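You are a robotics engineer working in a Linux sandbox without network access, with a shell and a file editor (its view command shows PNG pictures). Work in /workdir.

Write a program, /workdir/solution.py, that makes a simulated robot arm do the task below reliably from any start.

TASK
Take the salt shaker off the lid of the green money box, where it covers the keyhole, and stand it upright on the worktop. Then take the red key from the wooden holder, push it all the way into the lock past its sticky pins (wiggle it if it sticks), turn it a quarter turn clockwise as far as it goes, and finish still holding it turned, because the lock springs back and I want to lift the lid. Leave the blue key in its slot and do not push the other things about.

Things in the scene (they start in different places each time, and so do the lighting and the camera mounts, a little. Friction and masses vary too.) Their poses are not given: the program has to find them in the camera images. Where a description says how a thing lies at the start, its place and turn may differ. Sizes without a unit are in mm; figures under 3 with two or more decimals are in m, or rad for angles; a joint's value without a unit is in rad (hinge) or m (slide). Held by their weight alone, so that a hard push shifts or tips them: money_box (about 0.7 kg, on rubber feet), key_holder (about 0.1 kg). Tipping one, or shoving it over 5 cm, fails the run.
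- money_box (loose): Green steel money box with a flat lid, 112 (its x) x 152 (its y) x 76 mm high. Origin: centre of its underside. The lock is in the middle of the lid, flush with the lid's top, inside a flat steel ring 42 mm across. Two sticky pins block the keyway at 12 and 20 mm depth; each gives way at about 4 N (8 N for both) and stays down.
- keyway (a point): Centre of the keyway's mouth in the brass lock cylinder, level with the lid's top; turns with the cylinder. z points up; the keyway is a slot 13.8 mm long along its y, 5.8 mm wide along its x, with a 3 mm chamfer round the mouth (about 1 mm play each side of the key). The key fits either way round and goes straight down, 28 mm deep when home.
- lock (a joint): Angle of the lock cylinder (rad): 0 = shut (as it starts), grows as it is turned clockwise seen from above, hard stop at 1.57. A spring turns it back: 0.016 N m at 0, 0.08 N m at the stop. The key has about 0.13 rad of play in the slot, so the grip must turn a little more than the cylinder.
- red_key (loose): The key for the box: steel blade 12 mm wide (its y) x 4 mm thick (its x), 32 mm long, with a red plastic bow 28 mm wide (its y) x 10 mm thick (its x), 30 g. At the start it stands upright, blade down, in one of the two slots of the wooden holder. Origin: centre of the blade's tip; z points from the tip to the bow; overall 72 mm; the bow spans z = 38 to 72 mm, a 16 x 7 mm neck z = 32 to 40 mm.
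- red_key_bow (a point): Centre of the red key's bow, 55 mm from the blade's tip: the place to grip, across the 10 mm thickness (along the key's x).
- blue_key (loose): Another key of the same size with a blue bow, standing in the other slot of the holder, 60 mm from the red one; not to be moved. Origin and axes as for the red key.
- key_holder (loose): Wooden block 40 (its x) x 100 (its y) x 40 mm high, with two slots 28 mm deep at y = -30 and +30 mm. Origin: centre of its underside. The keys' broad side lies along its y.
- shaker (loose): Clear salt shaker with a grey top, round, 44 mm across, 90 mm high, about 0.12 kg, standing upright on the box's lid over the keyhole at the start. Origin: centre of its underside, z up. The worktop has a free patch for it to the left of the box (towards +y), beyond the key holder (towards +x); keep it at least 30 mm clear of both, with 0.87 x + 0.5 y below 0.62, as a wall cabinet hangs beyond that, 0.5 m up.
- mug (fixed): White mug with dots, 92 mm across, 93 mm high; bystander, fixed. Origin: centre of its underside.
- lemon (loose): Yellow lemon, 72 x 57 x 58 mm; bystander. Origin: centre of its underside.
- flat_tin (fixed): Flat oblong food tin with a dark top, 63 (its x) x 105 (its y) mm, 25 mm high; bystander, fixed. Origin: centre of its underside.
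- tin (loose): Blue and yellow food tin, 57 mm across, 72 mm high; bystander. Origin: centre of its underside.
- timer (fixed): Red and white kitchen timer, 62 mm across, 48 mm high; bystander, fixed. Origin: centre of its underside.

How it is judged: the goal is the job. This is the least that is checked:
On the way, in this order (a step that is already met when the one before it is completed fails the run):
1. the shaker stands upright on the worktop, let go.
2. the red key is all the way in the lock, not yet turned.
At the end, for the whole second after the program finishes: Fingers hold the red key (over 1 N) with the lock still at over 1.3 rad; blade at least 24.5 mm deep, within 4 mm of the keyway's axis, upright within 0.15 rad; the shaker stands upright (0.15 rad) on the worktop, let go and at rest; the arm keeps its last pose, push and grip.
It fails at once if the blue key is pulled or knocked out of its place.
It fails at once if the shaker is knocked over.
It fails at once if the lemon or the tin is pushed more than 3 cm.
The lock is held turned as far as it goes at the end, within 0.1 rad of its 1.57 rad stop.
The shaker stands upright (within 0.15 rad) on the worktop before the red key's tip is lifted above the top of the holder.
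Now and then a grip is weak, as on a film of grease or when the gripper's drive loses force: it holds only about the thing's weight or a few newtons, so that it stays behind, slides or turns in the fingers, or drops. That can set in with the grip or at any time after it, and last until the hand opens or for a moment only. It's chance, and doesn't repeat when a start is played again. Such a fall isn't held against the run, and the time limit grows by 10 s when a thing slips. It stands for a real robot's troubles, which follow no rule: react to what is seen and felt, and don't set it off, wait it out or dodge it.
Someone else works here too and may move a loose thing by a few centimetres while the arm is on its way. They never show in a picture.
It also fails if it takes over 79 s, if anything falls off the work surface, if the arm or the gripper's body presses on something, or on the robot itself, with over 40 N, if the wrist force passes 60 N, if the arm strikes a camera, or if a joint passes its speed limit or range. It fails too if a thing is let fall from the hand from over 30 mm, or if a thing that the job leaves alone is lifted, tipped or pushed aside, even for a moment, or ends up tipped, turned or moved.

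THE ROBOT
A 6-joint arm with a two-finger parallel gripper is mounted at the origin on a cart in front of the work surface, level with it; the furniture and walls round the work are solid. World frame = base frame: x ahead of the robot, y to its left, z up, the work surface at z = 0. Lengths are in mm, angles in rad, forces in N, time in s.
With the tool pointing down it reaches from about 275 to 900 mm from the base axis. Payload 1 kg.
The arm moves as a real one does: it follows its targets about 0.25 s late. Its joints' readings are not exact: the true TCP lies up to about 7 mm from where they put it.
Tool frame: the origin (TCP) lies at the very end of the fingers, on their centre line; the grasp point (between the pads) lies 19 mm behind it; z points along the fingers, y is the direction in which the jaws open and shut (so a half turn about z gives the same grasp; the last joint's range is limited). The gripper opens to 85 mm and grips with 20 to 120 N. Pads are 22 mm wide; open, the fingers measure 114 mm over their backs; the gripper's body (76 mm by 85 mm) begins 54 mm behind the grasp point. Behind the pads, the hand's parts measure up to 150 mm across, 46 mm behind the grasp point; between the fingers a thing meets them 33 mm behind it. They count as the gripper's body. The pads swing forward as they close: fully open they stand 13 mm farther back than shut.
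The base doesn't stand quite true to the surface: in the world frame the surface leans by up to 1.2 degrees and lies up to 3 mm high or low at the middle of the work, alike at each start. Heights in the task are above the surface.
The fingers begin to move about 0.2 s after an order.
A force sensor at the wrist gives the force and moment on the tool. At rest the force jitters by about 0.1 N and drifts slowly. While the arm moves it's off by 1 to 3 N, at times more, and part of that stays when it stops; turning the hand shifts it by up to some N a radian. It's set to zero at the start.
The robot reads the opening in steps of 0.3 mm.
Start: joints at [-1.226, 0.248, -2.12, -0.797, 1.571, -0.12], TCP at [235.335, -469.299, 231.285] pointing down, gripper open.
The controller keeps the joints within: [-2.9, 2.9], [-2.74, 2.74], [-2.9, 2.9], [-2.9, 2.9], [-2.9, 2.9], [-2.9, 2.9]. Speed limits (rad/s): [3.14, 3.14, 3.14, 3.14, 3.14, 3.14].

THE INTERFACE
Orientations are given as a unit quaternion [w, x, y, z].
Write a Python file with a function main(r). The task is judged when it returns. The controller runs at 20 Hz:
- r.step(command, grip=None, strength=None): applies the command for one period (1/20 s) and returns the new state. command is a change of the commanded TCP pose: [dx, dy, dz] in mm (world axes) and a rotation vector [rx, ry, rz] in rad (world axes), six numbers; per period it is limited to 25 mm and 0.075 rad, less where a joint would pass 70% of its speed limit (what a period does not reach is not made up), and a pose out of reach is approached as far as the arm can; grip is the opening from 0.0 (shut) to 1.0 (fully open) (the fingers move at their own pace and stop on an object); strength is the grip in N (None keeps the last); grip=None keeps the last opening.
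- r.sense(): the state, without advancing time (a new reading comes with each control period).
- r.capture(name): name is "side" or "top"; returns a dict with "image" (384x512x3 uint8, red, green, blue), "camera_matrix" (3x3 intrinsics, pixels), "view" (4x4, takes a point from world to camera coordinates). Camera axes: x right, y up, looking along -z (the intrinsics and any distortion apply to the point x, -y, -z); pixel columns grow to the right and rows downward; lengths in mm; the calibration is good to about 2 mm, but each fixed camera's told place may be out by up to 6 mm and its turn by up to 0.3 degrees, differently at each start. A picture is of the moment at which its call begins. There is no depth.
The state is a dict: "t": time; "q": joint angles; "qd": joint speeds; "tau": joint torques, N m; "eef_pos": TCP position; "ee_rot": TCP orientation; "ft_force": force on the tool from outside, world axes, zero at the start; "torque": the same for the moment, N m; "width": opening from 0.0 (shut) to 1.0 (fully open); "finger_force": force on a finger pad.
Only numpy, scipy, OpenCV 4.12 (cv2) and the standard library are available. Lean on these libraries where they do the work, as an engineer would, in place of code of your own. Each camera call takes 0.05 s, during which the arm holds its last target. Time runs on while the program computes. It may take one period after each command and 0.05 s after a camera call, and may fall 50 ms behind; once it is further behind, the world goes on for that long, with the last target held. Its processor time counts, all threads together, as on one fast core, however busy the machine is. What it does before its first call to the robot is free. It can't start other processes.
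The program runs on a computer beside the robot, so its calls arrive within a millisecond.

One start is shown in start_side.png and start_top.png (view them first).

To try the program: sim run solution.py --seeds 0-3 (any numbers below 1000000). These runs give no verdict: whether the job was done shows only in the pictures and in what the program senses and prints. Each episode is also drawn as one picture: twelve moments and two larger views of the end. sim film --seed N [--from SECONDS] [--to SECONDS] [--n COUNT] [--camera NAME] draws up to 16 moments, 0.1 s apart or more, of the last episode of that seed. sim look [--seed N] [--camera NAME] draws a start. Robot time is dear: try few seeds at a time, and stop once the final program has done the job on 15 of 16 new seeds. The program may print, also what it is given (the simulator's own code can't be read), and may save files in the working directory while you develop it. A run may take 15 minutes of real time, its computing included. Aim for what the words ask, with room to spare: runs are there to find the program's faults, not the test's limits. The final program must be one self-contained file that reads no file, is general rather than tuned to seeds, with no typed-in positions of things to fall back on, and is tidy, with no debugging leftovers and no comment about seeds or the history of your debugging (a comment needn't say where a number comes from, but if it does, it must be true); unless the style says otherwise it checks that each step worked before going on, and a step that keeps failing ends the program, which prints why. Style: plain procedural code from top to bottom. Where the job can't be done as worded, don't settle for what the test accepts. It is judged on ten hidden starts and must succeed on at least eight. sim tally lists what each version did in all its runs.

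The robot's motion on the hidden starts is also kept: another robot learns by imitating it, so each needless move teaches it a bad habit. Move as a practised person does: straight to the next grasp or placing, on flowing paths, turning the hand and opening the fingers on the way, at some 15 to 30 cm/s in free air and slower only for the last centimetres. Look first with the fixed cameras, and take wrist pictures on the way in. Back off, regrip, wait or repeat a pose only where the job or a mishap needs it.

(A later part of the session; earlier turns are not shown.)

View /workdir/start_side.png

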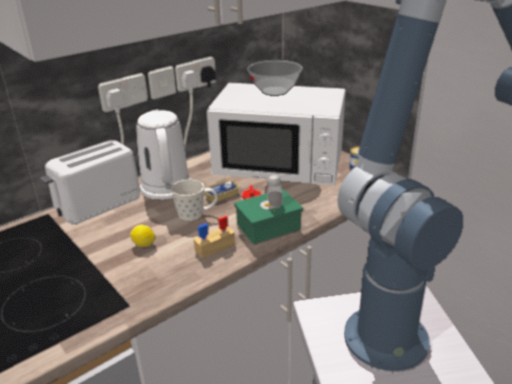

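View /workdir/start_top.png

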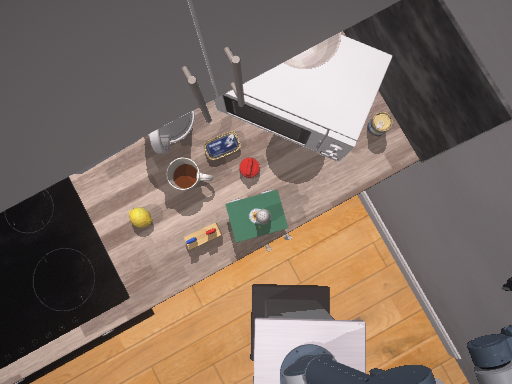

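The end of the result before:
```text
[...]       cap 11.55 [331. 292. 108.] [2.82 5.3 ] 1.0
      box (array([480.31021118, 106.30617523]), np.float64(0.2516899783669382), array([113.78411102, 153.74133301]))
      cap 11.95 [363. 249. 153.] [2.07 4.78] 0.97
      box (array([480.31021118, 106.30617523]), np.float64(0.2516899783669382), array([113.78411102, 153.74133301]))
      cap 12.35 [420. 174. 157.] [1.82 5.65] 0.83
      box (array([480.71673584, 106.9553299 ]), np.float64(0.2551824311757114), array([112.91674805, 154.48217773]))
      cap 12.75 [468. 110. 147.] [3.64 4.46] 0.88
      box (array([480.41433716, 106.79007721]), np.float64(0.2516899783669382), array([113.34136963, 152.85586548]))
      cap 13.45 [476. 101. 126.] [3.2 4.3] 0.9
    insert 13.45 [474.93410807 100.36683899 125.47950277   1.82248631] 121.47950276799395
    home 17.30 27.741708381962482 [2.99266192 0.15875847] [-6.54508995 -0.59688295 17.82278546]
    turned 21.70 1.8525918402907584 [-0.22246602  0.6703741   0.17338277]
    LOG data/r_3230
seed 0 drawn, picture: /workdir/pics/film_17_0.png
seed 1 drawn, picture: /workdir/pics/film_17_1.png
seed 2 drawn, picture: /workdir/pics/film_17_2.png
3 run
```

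```bash
cd /workdir; cat > tr.py <<'E'
import sys,pickle,numpy as np
from scipy.spatial.transform import Rotation as R
np.set_printoptions(precision=2,suppress=True,linewidth=200,floatmode='fixed')
log,pics=pickle.load(open('data/r_%s.pkl'%sys.argv[1],'rb'))
a,b=map(float,sys.argv[2:4]);k=int(sys.argv[4]) if len(sys.argv)>4 else 1
cur=np.array([235.335,-469.299,231.285,-1.106])
for i,(c,g,st,s) in enumerate(log):
    cur=cur+c[[0,1,2,5]]
    if a<=s['t']<=b and i%k==0:
        m=R.from_quat(s['ee_rot'],scalar_first=True).as_matrix()
        print('%.2f'%s['t'],s['eef_pos'],(cur[:3]-s['eef_pos']),'yaw %.3f %.3f'%(np.arctan2(m[1,0],m[0,0]),cur[3]),'w %.1f ff %.1f'%(s['width']*85,s['finger_force']),s['ft_force'],'%.3f'%s['torque'][2])
E
python3 tr.py 5458 13 23 2; python3 tr.py 5458 4 8.2 1
```

View /workdir/pics/film_17_0.png

```text
13.00 [568.21 138.79 128.14] [ 1.15 -0.93 -1.50] yaw 1.775 1.774 w 9.1 ff 64.1 [-0.44 -2.07 -0.24] 0.018
13.20 [569.13 138.21 127.17] [ 0.13 -0.24 -1.32] yaw 1.774 1.774 w 9.1 ff 64.1 [-0.60 -1.66 -0.06] 0.011
13.30 [569.32 138.13 126.81] [-0.07 -0.12 -1.76] yaw 1.774 1.774 w 9.1 ff 64.1 [-0.54 -1.87 -0.42] 0.014
13.40 [569.46 138.11 126.22] [-0.19 -0.08 -1.96] yaw 1.774 1.774 w 9.1 ff 64.1 [-0.74 -1.73 -0.22] 0.012
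13.50 [569.61 138.13 125.56] [-0.30 -0.08 -2.08] yaw 1.774 1.774 w 9.1 ff 64.1 [-0.96 -1.55 -0.25] 0.015
13.60 [569.76 138.14 124.86] [-0.39 -0.08 -2.18] yaw 1.774 1.774 w 9.1 ff 64.1 [-0.84 -1.63 -0.36] 0.024
13.70 [569.91 138.17 124.14] [-0.46 -0.09 -2.26] yaw 1.774 1.774 w 9.1 ff 64.1 [-0.70 -1.76 -0.32] 0.013
13.80 [570.06 138.19 123.40] [-0.51 -0.09 -2.32] yaw 1.774 1.774 w 9.1 ff 64.1 [-0.81 -1.95 -0.08] 0.011
13.90 [570.19 138.20 122.64] [-0.54 -0.09 -2.35] yaw 1.774 1.774 w 9.1 ff 64.1 [-0.87 -1.70 -0.09] 0.027
14.00 [570.32 138.18 121.87] [-0.57 -0.05 -2.37] yaw 1.774 1.774 w 9.1 ff 64.1 [-0.87 -1.48  0.19] 0.023
14.10 [570.64 137.97 121.28] [-0.75  0.16 -2.54] yaw 1.774 1.774 w 9.1 ff 64.2 [-0.86 -1.87  0.79] 0.017
14.20 [570.96 137.81 120.78] [-0.91  0.28 -2.72] yaw 1.774 1.774 w 9.1 ff 64.4 [-0.62 -2.40  1.77] 0.013
14.30 [570.93 137.51 119.82] [-0.71  0.51 -2.74] yaw 1.774 1.774 w 9.1 ff 64.4 [ 0.98 -2.63  0.37] 0.018
14.40 [571.01 137.43 118.95] [-0.61  0.48 -3.72] yaw 1.774 1.774 w 9.1 ff 64.3 [ 1.18 -3.17  0.40] 0.010
14.50 [571.03 137.37 117.68] [-0.47  0.42 -4.28] yaw 1.773 1.774 w 9.1 ff 64.4 [ 1.51 -2.64  0.70] 0.013
14.60 [571.06 137.35 116.05] [-0.35  0.34 -4.49] yaw 1.773 1.774 w 9.1 ff 64.4 [ 1.61 -2.88  0.50] 0.012
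14.70 [571.09 137.34 114.27] [-0.25  0.27 -4.61] yaw 1.773 1.774 w 9.1 ff 64.4 [ 1.92 -3.08  0.30] 0.015
14.80 [571.12 137.32 112.39] [-0.16  0.20 -4.65] yaw 1.773 1.774 w 9.1 ff 64.4 [ 1.96 -3.26  0.75] 0.016
14.90 [571.27 137.36 110.97] [-0.23  0.08 -4.92] yaw 1.774 1.774 w 9.1 ff 65.0 [-0.79 -3.95  4.25] 0.012
15.00 [571.29 137.34 108.94] [-0.21  0.03 -4.36] yaw 1.774 1.774 w 9.1 ff 65.1 [-0.32 -3.82  4.01] 0.015
15.10 [571.31 137.33 107.11] [-0.19 -0.02 -3.97] yaw 1.774 1.774 w 9.1 ff 65.1 [-0.11 -3.37  4.51] 0.020
15.20 [571.34 137.32 105.45] [-0.18 -0.05 -3.74] yaw 1.774 1.774 w 9.1 ff 65.2 [ 0.06 -3.87  4.28] 0.021
15.30 [571.35 137.31 103.91] [-0.16 -0.08 -3.63] yaw 1.774 1.774 w 9.1 ff 65.2 [ 0.14 -3.77  4.15] 0.019
15.40 [571.72 137.38 103.09] [-0.49 -0.19 -4.05] yaw 1.774 1.774 w 9.1 ff 65.6 [-1.83 -4.13  8.27] 0.014
15.50 [571.76 137.39 101.70] [-0.46 -0.22 -3.62] yaw 1.774 1.774 w 9.1 ff 65.7 [-1.71 -4.15  8.02] 0.016
15.60 [571.78 137.38 100.46] [-0.42 -0.24 -3.06] yaw 1.774 1.774 w 9.1 ff 65.6 [-1.48 -4.32  7.87] 0.025
15.70 [571.80 137.38  99.39] [-0.37 -0.27 -2.40] yaw 1.774 1.774 w 9.1 ff 65.6 [-1.45 -3.89  7.79] 0.010
15.80 [571.82 137.38  98.62] [-0.34 -0.28 -2.02] yaw 1.774 1.774 w 9.1 ff 65.6 [-1.54 -3.74  7.68] 0.017
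15.90 [571.83 137.38  98.02] [-0.31 -0.28 -1.83] yaw 1.774 1.774 w 9.1 ff 65.6 [-1.65 -3.82  7.66] 0.025
16.00 [571.85 137.35  97.50] [-0.30 -0.24 -1.71] yaw 1.774 1.774 w 9.1 ff 65.6 [-1.81 -3.54  7.80] 0.020
16.10 [571.86 137.35  97.04] [-0.28 -0.24 -1.66] yaw 1.774 1.774 w 9.1 ff 65.6 [-1.68 -3.52  7.77] 0.017
16.20 [571.87 137.35  96.60] [-0.27 -0.24 -1.62] yaw 1.774 1.774 w 9.1 ff 65.6 [-1.91 -3.73  7.53] 0.017
16.30 [571.88 137.36  96.17] [-0.26 -0.25 -1.60] yaw 1.774 1.774 w 9.1 ff 65.6 [-1.94 -3.78  7.68] 0.011
16.40 [571.94 137.36  95.77] [-0.31 -0.26 -1.60] yaw 1.774 1.774 w 9.1 ff 65.6 [-2.29 -3.78  7.87] 0.013
16.50 [572.16 137.41  95.66] [-0.52 -0.30 -1.87] yaw 1.774 1.774 w 9.1 ff 65.8 [-2.52 -3.63  9.26] 0.024
16.60 [572.47 137.47  95.63] [-0.78 -0.35 -2.16] yaw 1.774 1.774 w 9.1 ff 66.0 [-2.80 -3.74 10.44] 0.022
16.70 [572.74 137.52  95.60] [-0.96 -0.38 -2.39] yaw 1.774 1.774 w 9.1 ff 66.1 [-3.22 -3.59 11.45] 0.016
16.80 [573.01 137.57  95.59] [-1.12 -0.40 -2.60] yaw 1.774 1.774 w 9.1 ff 66.4 [-2.59 -3.51 11.69] 0.014
16.90 [573.12 137.59  95.53] [-1.08 -0.39 -2.71] yaw 1.774 1.774 w 9.1 ff 66.5 [-4.04 -3.81 14.09] 0.019
17.00 [573.16 137.60  95.49] [-1.05 -0.38 -2.73] yaw 1.774 1.774 w 9.1 ff 66.8 [-5.22 -4.13 15.69] 0.010
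17.10 [573.21 137.60  95.46] [-1.07 -0.38 -0.27] yaw 1.774 1.774 w 9.1 ff 67.0 [-5.95 -4.14 17.05] 0.020
17.25 [573.21 137.60  95.45] [-1.06 -0.37 -0.27] yaw 1.774 1.758 w 9.1 ff 67.0 [-6.25 -4.16 17.05] 0.012
17.35 [573.21 137.61  95.46] [-1.06 -0.38 -0.27] yaw 1.770 1.708 w 9.1 ff 67.1 [-6.00 -4.28 16.50] 0.028
17.45 [573.22 137.62  95.45] [-1.06 -0.39 -0.26] yaw 1.749 1.618 w 9.1 ff 67.0 [-6.32 -4.48 16.45] 0.054
17.55 [573.24 137.60  95.46] [-1.08 -0.37 -0.27] yaw 1.701 1.508 w 9.1 ff 67.0 [-5.96 -3.79 15.78] 0.050
17.65 [573.25 137.57  95.46] [-1.08 -0.33 -0.27] yaw 1.626 1.398 w 9.1 ff 66.9 [-5.83 -3.68 16.09] 0.058
17.75 [573.27 137.54  95.46] [-1.09 -0.29 -0.28] yaw 1.534 1.288 w 9.1 ff 66.9 [-6.20 -4.21 16.46] 0.059
17.85 [573.24 137.51  95.46] [-1.05 -0.28 -0.27] yaw 1.432 1.178 w 9.1 ff 67.0 [-5.73 -3.71 16.45] 0.061
17.95 [573.18 137.48  95.47] [-0.98 -0.25 -0.28] yaw 1.326 1.068 w 9.1 ff 67.0 [-6.66 -3.09 17.46] 0.070
18.05 [573.09 137.49  95.46] [-0.94 -0.25 -0.27] yaw 1.218 0.958 w 9.1 ff 67.1 [-7.50 -4.29 17.32] 0.063
18.15 [572.99 137.52  95.45] [-0.92 -0.31 -0.26] yaw 1.108 0.848 w 9.1 ff 67.2 [-8.57 -4.26 17.30] 0.068
18.25 [572.91 137.55  95.44] [-0.97 -0.36 -0.25] yaw 0.999 0.738 w 9.1 ff 67.2 [-9.02 -4.79 17.12] 0.086
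18.35 [572.94 137.55  95.45] [-1.08 -0.37 -0.26] yaw 0.889 0.628 w 9.1 ff 67.0 [-7.37 -4.02 17.72] 0.086
18.45 [572.97 137.54  95.46] [-1.14 -0.34 -0.27] yaw 0.779 0.518 w 9.1 ff 66.9 [-7.78 -3.72 16.77] 0.083
18.55 [573.00 137.52  95.47] [-1.21 -0.31 -0.28] yaw 0.669 0.417 w 9.1 ff 66.9 [-7.56 -3.54 16.80] 0.087
18.65 [573.04 137.49  95.48] [-1.27 -0.26 -0.29] yaw 0.562 0.344 w 9.1 ff 66.8 [-6.91 -3.18 15.10] 0.091
18.75 [573.06 137.46  95.48] [-1.26 -0.22 -0.29] yaw 0.467 0.291 w 9.1 ff 66.8 [-6.23 -3.83 16.00] 0.105
18.85 [573.09 137.43  95.48] [-1.24 -0.19 -0.30] yaw 0.389 0.253 w 9.1 ff 66.7 [-6.19 -2.96 15.03] 0.095
18.95 [573.11 137.41  95.49] [-1.21 -0.16 -0.30] yaw 0.328 0.226 w 9.1 ff 66.7 [-5.56 -3.14 14.82] 0.093
19.05 [573.12 137.40  95.49] [-1.17 -0.16 -0.30] yaw 0.282 0.206 w 9.1 ff 66.7 [-5.62 -3.76 15.05] 0.087
19.15 [573.13 137.38  95.49] [-1.13 -0.16 -0.31] yaw 0.248 0.191 w 9.1 ff 66.6 [-5.68 -3.74 15.10] 0.090
19.25 [573.14 137.37  95.49] [-1.11 -0.17 -0.31] yaw 0.223 0.179 w 9.1 ff 66.6 [-5.97 -3.28 14.96] 0.089
19.35 [573.14 137.36  95.49] [-1.09 -0.16 -0.31] yaw 0.204 0.167 w 9.1 ff 66.6 [-5.55 -3.58 14.31] 0.098
19.45 [573.14 137.36  95.49] [-1.06 -0.17 -0.31] yaw 0.189 0.155 w 9.1 ff 66.6 [-5.65 -3.18 14.78] 0.094
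19.55 [573.15 137.35  95.50] [-1.03 -0.17 -0.31] yaw 0.175 0.143 w 9.1 ff 66.6 [-5.24 -3.36 14.58] 0.091
19.65 [573.15 137.34  95.50] [-1.00 -0.16 -0.31] yaw 0.163 0.131 w 9.1 ff 66.6 [-5.19 -2.99 14.95] 0.091
19.75 [573.16 137.34  95.50] [-0.97 -0.15 -0.31] yaw 0.150 0.119 w 9.1 ff 66.6 [-5.41 -3.35 14.95] 0.102
19.85 [573.16 137.34  95.50] [-0.96 -0.15 -0.31] yaw 0.138 0.107 w 9.1 ff 66.6 [-5.41 -3.50 14.55] 0.096
19.95 [573.16 137.33  95.50] [-0.95 -0.16 -0.31] yaw 0.126 0.095 w 9.1 ff 66.6 [-5.31 -3.59 14.92] 0.103
20.05 [573.16 137.33  95.50] [-0.93 -0.16 -0.31] yaw 0.114 0.083 w 9.1 ff 66.6 [-5.30 -3.43 14.53] 0.098
20.15 [573.17 137.32  95.50] [-0.91 -0.16 -0.31] yaw 0.102 0.071 w 9.1 ff 66.6 [-5.02 -3.47 14.91] 0.096
20.25 [573.17 137.31  95.50] [-0.90 -0.17 -0.31] yaw 0.090 0.059 w 9.1 ff 66.6 [-5.20 -3.33 14.59] 0.105
20.35 [573.17 137.31  95.50] [-0.89 -0.16 -0.31] yaw 0.078 0.047 w 9.1 ff 66.6 [-5.19 -3.42 14.59] 0.102
20.45 [573.18 137.30  95.50] [-0.88 -0.17 -0.31] yaw 0.066 0.035 w 9.1 ff 66.6 [-5.08 -3.32 14.54] 0.108
20.55 [573.18 137.30  95.50] [-0.87 -0.17 -0.31] yaw 0.054 0.023 w 9.1 ff 66.6 [-4.88 -3.54 14.44] 0.094
20.65 [573.18 137.29  95.50] [-0.85 -0.17 -0.31] yaw 0.042 0.011 w 9.1 ff 66.6 [-4.69 -3.49 14.37] 0.097
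20.75 [573.19 137.29  95.50] [-0.83 -0.17 -0.31] yaw 0.030 -0.001 w 9.1 ff 66.6 [-5.04 -3.35 14.34] 0.091
20.85 [573.19 137.28  95.50] [-0.83 -0.17 -0.32] yaw 0.018 -0.013 w 9.1 ff 66.6 [-4.85 -3.51 14.83] 0.101
20.95 [573.19 137.28  95.50] [-0.82 -0.18 -0.32] yaw 0.006 -0.025 w 9.1 ff 66.6 [-5.16 -3.45 14.52] 0.099
21.05 [573.19 137.27  95.50] [-0.83 -0.18 -0.32] yaw -0.006 -0.037 w 9.1 ff 66.6 [-5.10 -3.37 14.51] 0.103
21.15 [573.19 137.27  95.50] [-0.82 -0.18 -0.31] yaw -0.017 -0.049 w 9.1 ff 66.5 [-4.72 -3.21 14.56] 0.126
21.25 [573.19 137.27  95.50] [-0.80 -0.18 -0.31] yaw -0.029 -0.061 w 9.1 ff 66.5 [-4.64 -3.29 14.72] 0.154
21.35 [573.19 137.27  95.50] [-0.80 -0.17 -0.31] yaw -0.041 -0.073 w 9.1 ff 66.5 [-4.91 -3.25 14.68] 0.181
21.45 [573.19 137.28  95.50] [-0.79 -0.17 -0.31] yaw -0.052 -0.085 w 9.1 ff 66.6 [-4.96 -3.21 14.70] 0.206
21.55 [573.18 137.28  95.50] [-0.78 -0.17 -0.31] yaw -0.064 -0.085 w 9.1 ff 66.6 [-5.21 -2.89 14.48] 0.237
21.65 [573.19 137.28  95.50] [-0.80 -0.17 -0.31] yaw -0.072 -0.085 w 9.1 ff 66.6 [-4.57 -2.86 14.12] 0.260
21.75 [573.20 137.28  95.50] [-0.81 -0.17 -0.31] yaw -0.076 -0.085 w 9.1 ff 66.6 [-4.57 -2.81 14.08] 0.275
21.85 [573.20 137.28  95.50] [-0.81 -0.17 -0.31] yaw -0.078 -0.085 w 9.1 ff 66.6 [-4.36 -3.08 14.30] 0.282
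21.95 [573.20 137.28  95.50] [-0.81 -0.17 -0.31] yaw -0.079 -0.085 w 9.1 ff 66.6 [-4.55 -3.08 14.19] 0.278
22.05 [573.20 137.28  95.50] [-0.80 -0.17 -0.31] yaw -0.080 -0.085 w 9.1 ff 66.6 [-4.57 -3.07 14.25] 0.286
4.00 [546.15 175.08 145.51] [  0.40   0.10 -19.11] yaw 0.349 0.350 w 85.1 ff 0.0 [-1.90  0.01 -1.05] 0.017
4.05 [546.06 175.35 140.09] [  0.16  -0.25 -13.69] yaw 0.350 0.350 w 85.1 ff 0.0 [-1.14 -0.49 -0.73] 0.007
4.10 [546.53 175.57 136.55] [ -0.51  -0.51 -10.15] yaw 0.350 0.350 w 85.1 ff 0.0 [-0.84 -0.73 -0.34] 0.015
4.20 [546.67 175.57 131.78] [-0.77 -0.54 -5.39] yaw 0.350 0.350 w 85.1 ff 0.0 [-0.82 -0.78  0.03] 0.011
4.25 [546.52 175.57 130.32] [-0.62 -0.55 -3.93] yaw 0.351 0.350 w 85.1 ff 0.0 [-0.96 -0.81  0.04] 0.008
4.30 [546.47 175.53 129.36] [-0.57 -0.50 -2.97] yaw 0.351 0.350 w 85.1 ff 0.0 [-0.88 -0.69 -0.04] 0.016
4.40 [546.31 175.52 128.15] [-0.41 -0.49 -1.76] yaw 0.351 0.350 w 85.1 ff 0.0 [-1.41 -0.48 -0.22] 0.012
4.45 [546.22 175.48 127.74] [-0.32 -0.46 -1.35] yaw 0.351 0.350 w 85.1 ff 0.0 [-1.01 -0.45 -0.43] 0.009
4.50 [546.13 175.49 127.42] [-0.23 -0.46 -1.03] yaw 0.351 0.350 w 85.1 ff 0.0 [-1.04 -0.56 -0.20] 0.009
4.55 [546.07 175.46 127.19] [-0.17 -0.44 -0.79] yaw 0.351 0.350 w 85.1 ff 0.0 [-0.96 -0.43 -0.16] 0.010
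4.60 [546.05 175.46 127.04] [-0.15 -0.43 -0.64] yaw 0.351 0.350 w 79.5 ff 0.0 [-1.02 -0.52 -0.04] 0.016
4.65 [545.97 175.45 126.86] [-0.07 -0.43 -0.47] yaw 0.351 0.350 w 72.8 ff 0.0 [-1.06 -0.55 -0.15] 0.007
4.70 [545.90 175.43 126.72] [-0.00 -0.40 -0.33] yaw 0.351 0.350 w 65.9 ff 0.0 [-1.25 -0.63 -0.05] 0.011
4.75 [545.88 175.43 126.64] [ 0.02 -0.40 -0.25] yaw 0.351 0.350 w 58.7 ff 0.0 [-1.21 -0.73  0.08] 0.006
4.80 [545.86 175.43 126.58] [ 0.04 -0.40 -0.19] yaw 0.351 0.350 w 51.5 ff 0.0 [-1.16 -0.58 -0.14] 0.015
4.85 [546.18 175.21 126.80] [-0.27 -0.18 -0.41] yaw 0.350 0.350 w 43.7 ff 0.2 [-0.77 -1.32  0.41] 0.020
4.90 [546.31 175.36 126.97] [-0.41 -0.34 -0.58] yaw 0.351 0.350 w 36.0 ff 19.1 [-3.74 -0.87  7.03] 0.004
4.95 [546.42 175.69 127.17] [-0.52 -0.66 -0.78] yaw 0.351 0.350 w 35.5 ff 25.5 [-2.23 -0.51  4.22] 0.008
5.00 [546.42 175.70 127.22] [-0.52 -0.67 -0.83] yaw 0.351 0.350 w 35.5 ff 24.9 [-1.38 -0.35  1.54] 0.009
5.15 [547.05 175.51 127.73] [-1.15 -0.48 -0.08] yaw 0.351 0.350 w 35.2 ff 25.4 [-1.82 -0.85  6.22] 0.032
5.20 [547.01 175.54 127.77] [-1.11 -0.51  1.95] yaw 0.351 0.350 w 35.2 ff 25.1 [-1.15 -0.98  4.36] 0.015
5.25 [547.07 175.52 127.76] [-1.17 -0.50  5.97] yaw 0.351 0.350 w 35.2 ff 25.0 [-1.12 -0.99  4.52] 0.024
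5.30 [547.01 175.52 127.76] [-1.11 -0.50 11.65] yaw 0.351 0.350 w 35.2 ff 25.0 [-0.84 -0.76  4.39] 0.020
5.35 [546.48 175.32 127.84] [-0.59 -0.29 18.86] yaw 0.350 0.350 w 35.2 ff 24.7 [ 0.76 -0.53  3.41] 0.019
5.45 [541.47 174.65 129.19] [ 1.75  2.93 30.43] yaw 0.351 0.376 w 34.9 ff 24.7 [-2.29 -0.75 -2.74] 0.010
5.50 [541.72 174.46 133.44] [-1.78  6.24 30.08] yaw 0.352 0.408 w 34.9 ff 24.7 [-1.75 -1.32 -1.85] 0.009
5.55 [542.38 174.68 139.37] [-6.74 10.12 26.26] yaw 0.357 0.450 w 34.9 ff 24.7 [-0.97 -0.12 -0.83] 0.013
5.60 [542.83 175.05 146.35] [-12.27  14.59  19.86] yaw 0.368 0.500 w 34.9 ff 24.7 [-0.85 -1.11 -0.49] 0.008
5.65 [542.24 176.91 152.81] [-16.98  17.78  13.35] yaw 0.387 0.551 w 34.9 ff 24.7 [-1.06 -1.23  0.20] 0.003
5.70 [540.50 180.03 157.82] [-20.55  19.71   8.28] yaw 0.415 0.603 w 34.9 ff 24.7 [-1.01 -1.26 -0.43] 0.008
5.75 [538.41 183.51 161.92] [-23.76  21.28   4.12] yaw 0.448 0.655 w 34.9 ff 24.7 [-0.05 -1.66  0.32] 0.007
5.80 [534.53 187.52 164.21] [-25.19  22.32   1.77] yaw 0.487 0.706 w 34.9 ff 24.7 [-0.10 -1.13 -0.08] 0.018
5.90 [524.52 196.18 165.58] [-22.76  20.89   0.32] yaw 0.573 0.780 w 34.9 ff 24.7 [-1.33 -2.11 -0.10] 0.017
5.95 [519.94 200.18 165.84] [-25.78  24.12  -0.03] yaw 0.614 0.854 w 34.9 ff 24.7 [ 0.04 -0.62 -0.31] 0.012
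6.00 [515.28 203.84 165.77] [-27.14  26.20  -0.03] yaw 0.657 0.913 w 34.9 ff 24.7 [ 0.47 -0.79 -0.21] 0.004
6.05 [509.74 208.76 165.57] [-26.90  26.33   0.11] yaw 0.707 0.965 w 34.9 ff 24.7 [-0.97 -1.02 -1.05] 0.009
6.10 [504.20 214.09 165.65] [-26.67  26.05  -0.03] yaw 0.760 1.016 w 34.9 ff 24.7 [-0.67 -0.40 -0.68] 0.028
6.15 [498.77 219.46 165.84] [-26.51  25.71  -0.54] yaw 0.814 1.068 w 34.9 ff 24.7 [-1.55 -0.74 -0.32] 0.010
6.20 [493.26 224.83 165.91] [-25.66  24.77  -3.02] yaw 0.868 1.113 w 34.9 ff 24.7 [-1.36 -1.25 -0.57] 0.016
6.25 [487.83 230.10 165.88] [-23.81  22.91  -7.80] yaw 0.921 1.148 w 34.9 ff 24.7 [-2.13 -1.61 -0.71] 0.013
6.35 [478.03 240.08 164.43] [-18.00  16.72 -22.95] yaw 1.018 1.187 w 34.9 ff 24.7 [-1.78 -1.02  0.03] 0.017
6.40 [473.83 243.71 162.83] [-14.26  13.53 -33.01] yaw 1.057 1.191 w 34.9 ff 24.7 [-2.01 -1.26 -2.25] 0.023
6.45 [471.79 247.72 161.26] [-12.22   9.52 -43.68] yaw 1.091 1.191 w 34.9 ff 24.7 [-1.45 -0.74  0.69] 0.013
6.50 [470.02 251.07 155.89] [-10.45   6.17 -50.56] yaw 1.120 1.191 w 34.9 ff 24.7 [-2.22 -0.95  0.31] 0.014
6.55 [467.44 252.79 146.87] [ -7.87   4.46 -53.63] yaw 1.141 1.191 w 34.9 ff 24.7 [-2.76 -2.27 -0.93] 0.023
6.60 [465.59 254.18 136.65] [ -6.01   3.06 -54.12] yaw 1.156 1.191 w 34.9 ff 24.7 [-2.03 -1.70 -1.26] 0.013
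6.65 [464.76 255.18 126.08] [ -5.18   2.06 -52.63] yaw 1.167 1.191 w 34.9 ff 24.7 [-0.24 -1.49 -1.05] 0.017
6.70 [464.18 255.88 115.15] [ -4.61   1.37 -49.18] yaw 1.174 1.191 w 34.9 ff 24.7 [ 0.61 -1.35 -0.21] 0.015
6.80 [463.03 256.40  94.15] [ -3.45   0.85 -38.19] yaw 1.182 1.191 w 34.9 ff 24.7 [-1.31 -1.60 -2.16] 0.017
6.85 [462.37 256.34  85.61] [ -2.80   0.91 -31.98] yaw 1.184 1.191 w 34.9 ff 24.7 [-0.54 -1.74 -1.19] 0.010
6.90 [462.68 256.78  78.69] [ -3.11   0.46 -26.27] yaw 1.186 1.191 w 34.9 ff 24.7 [-1.36 -1.08  0.29] 0.016
6.95 [462.64 256.78  72.12] [ -3.07   0.47 -20.20] yaw 1.187 1.191 w 34.9 ff 24.7 [-1.15 -1.34 -1.06] 0.016
7.00 [462.15 256.65  66.53] [ -2.58   0.59 -15.11] yaw 1.188 1.191 w 34.9 ff 24.7 [-1.20 -1.30 -1.76] 0.015
7.05 [462.02 256.74  62.58] [ -2.45   0.50 -11.66] yaw 1.188 1.191 w 34.9 ff 24.7 [-1.05 -1.84 -1.22] 0.022
7.10 [461.92 256.94  59.72] [-2.35  0.30 -9.29] yaw 1.189 1.191 w 34.9 ff 24.7 [-0.87 -0.98 -0.85] 0.012
7.15 [461.57 257.08  57.39] [-2.00  0.17 -7.47] yaw 1.189 1.191 w 34.9 ff 24.7 [-0.81 -0.82 -0.62] 0.019
7.20 [461.18 257.16  55.52] [-1.61  0.09 -6.10] yaw 1.190 1.191 w 34.9 ff 24.7 [-1.17 -1.12 -1.19] 0.007
7.25 [460.89 257.25  54.08] [-1.31 -0.00 -5.16] yaw 1.190 1.191 w 34.9 ff 24.7 [-1.05 -1.04 -1.66] 0.017
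7.30 [460.66 257.33  52.91] [-1.09 -0.08 -4.49] yaw 1.191 1.191 w 34.9 ff 24.7 [-0.93 -1.34 -1.35] 0.014
7.35 [460.46 257.37  51.90] [-0.89 -0.13 -3.98] yaw 1.191 1.191 w 34.9 ff 24.7 [-0.67 -1.38 -0.91] 0.017
7.40 [460.28 257.39  51.01] [-0.70 -0.14 -3.59] yaw 1.191 1.191 w 34.9 ff 24.7 [-1.00 -1.27 -0.82] 0.008
7.45 [460.15 257.41  50.23] [-0.58 -0.17 -3.31] yaw 1.191 1.191 w 34.9 ff 25.6 [-2.10 -2.00  1.61] 0.016
7.50 [460.61 257.74  50.23] [-1.03 -0.50 -3.81] yaw 1.192 1.191 w 34.9 ff 25.2 [-1.56 -1.79  2.37] 0.011
7.55 [460.89 258.12  50.18] [-1.32 -0.88  0.05] yaw 1.192 1.191 w 34.9 ff 25.8 [-2.95 -1.43  6.25] 0.011
7.70 [461.12 258.41  50.16] [-1.55 -1.17  0.07] yaw 1.192 1.191 w 34.9 ff 26.2 [-3.84 -1.64  8.55] 0.013
7.75 [460.47 257.80  49.08] [-0.90 -0.56  1.15] yaw 1.192 1.191 w 40.8 ff 0.0 [-1.21 -0.62 -0.04] 0.014
7.80 [459.76 257.39  48.67] [-0.19 -0.15  1.56] yaw 1.192 1.191 w 48.3 ff 0.0 [-1.29 -1.19 -0.52] 0.010
7.85 [460.11 257.82  49.17] [-0.54 -0.58  1.06] yaw 1.192 1.191 w 55.5 ff 0.0 [-0.51 -0.55  0.56] 0.019
7.90 [459.64 257.27  48.83] [-0.06 -0.02  1.40] yaw 1.191 1.191 w 62.7 ff 0.0 [-1.07 -1.23  0.15] 0.016
7.95 [459.38 257.39  48.85] [ 0.19 -0.14  1.39] yaw 1.192 1.191 w 64.0 ff 0.0 [-1.00 -0.99 -0.18] 0.026
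8.00 [459.55 257.42  49.29] [ 0.02 -0.17  2.20] yaw 1.192 1.191 w 64.0 ff 0.0 [-1.16 -1.28  0.13] 0.010
8.10 [459.44 257.42  49.84] [ 0.13 -0.17  7.73] yaw 1.192 1.191 w 64.0 ff 0.0 [-0.99 -1.01 -0.03] 0.012
8.15 [459.56 257.36  50.40] [ 0.01 -0.12 12.85] yaw 1.192 1.191 w 64.0 ff 0.0 [-1.00 -1.28 -0.21] 0.020
8.20 [459.20 257.16  51.51] [ 0.37  0.08 19.05] yaw 1.192 1.191 w 64.0 ff 0.0 [-1.29 -1.18 -0.55] 0.018
```

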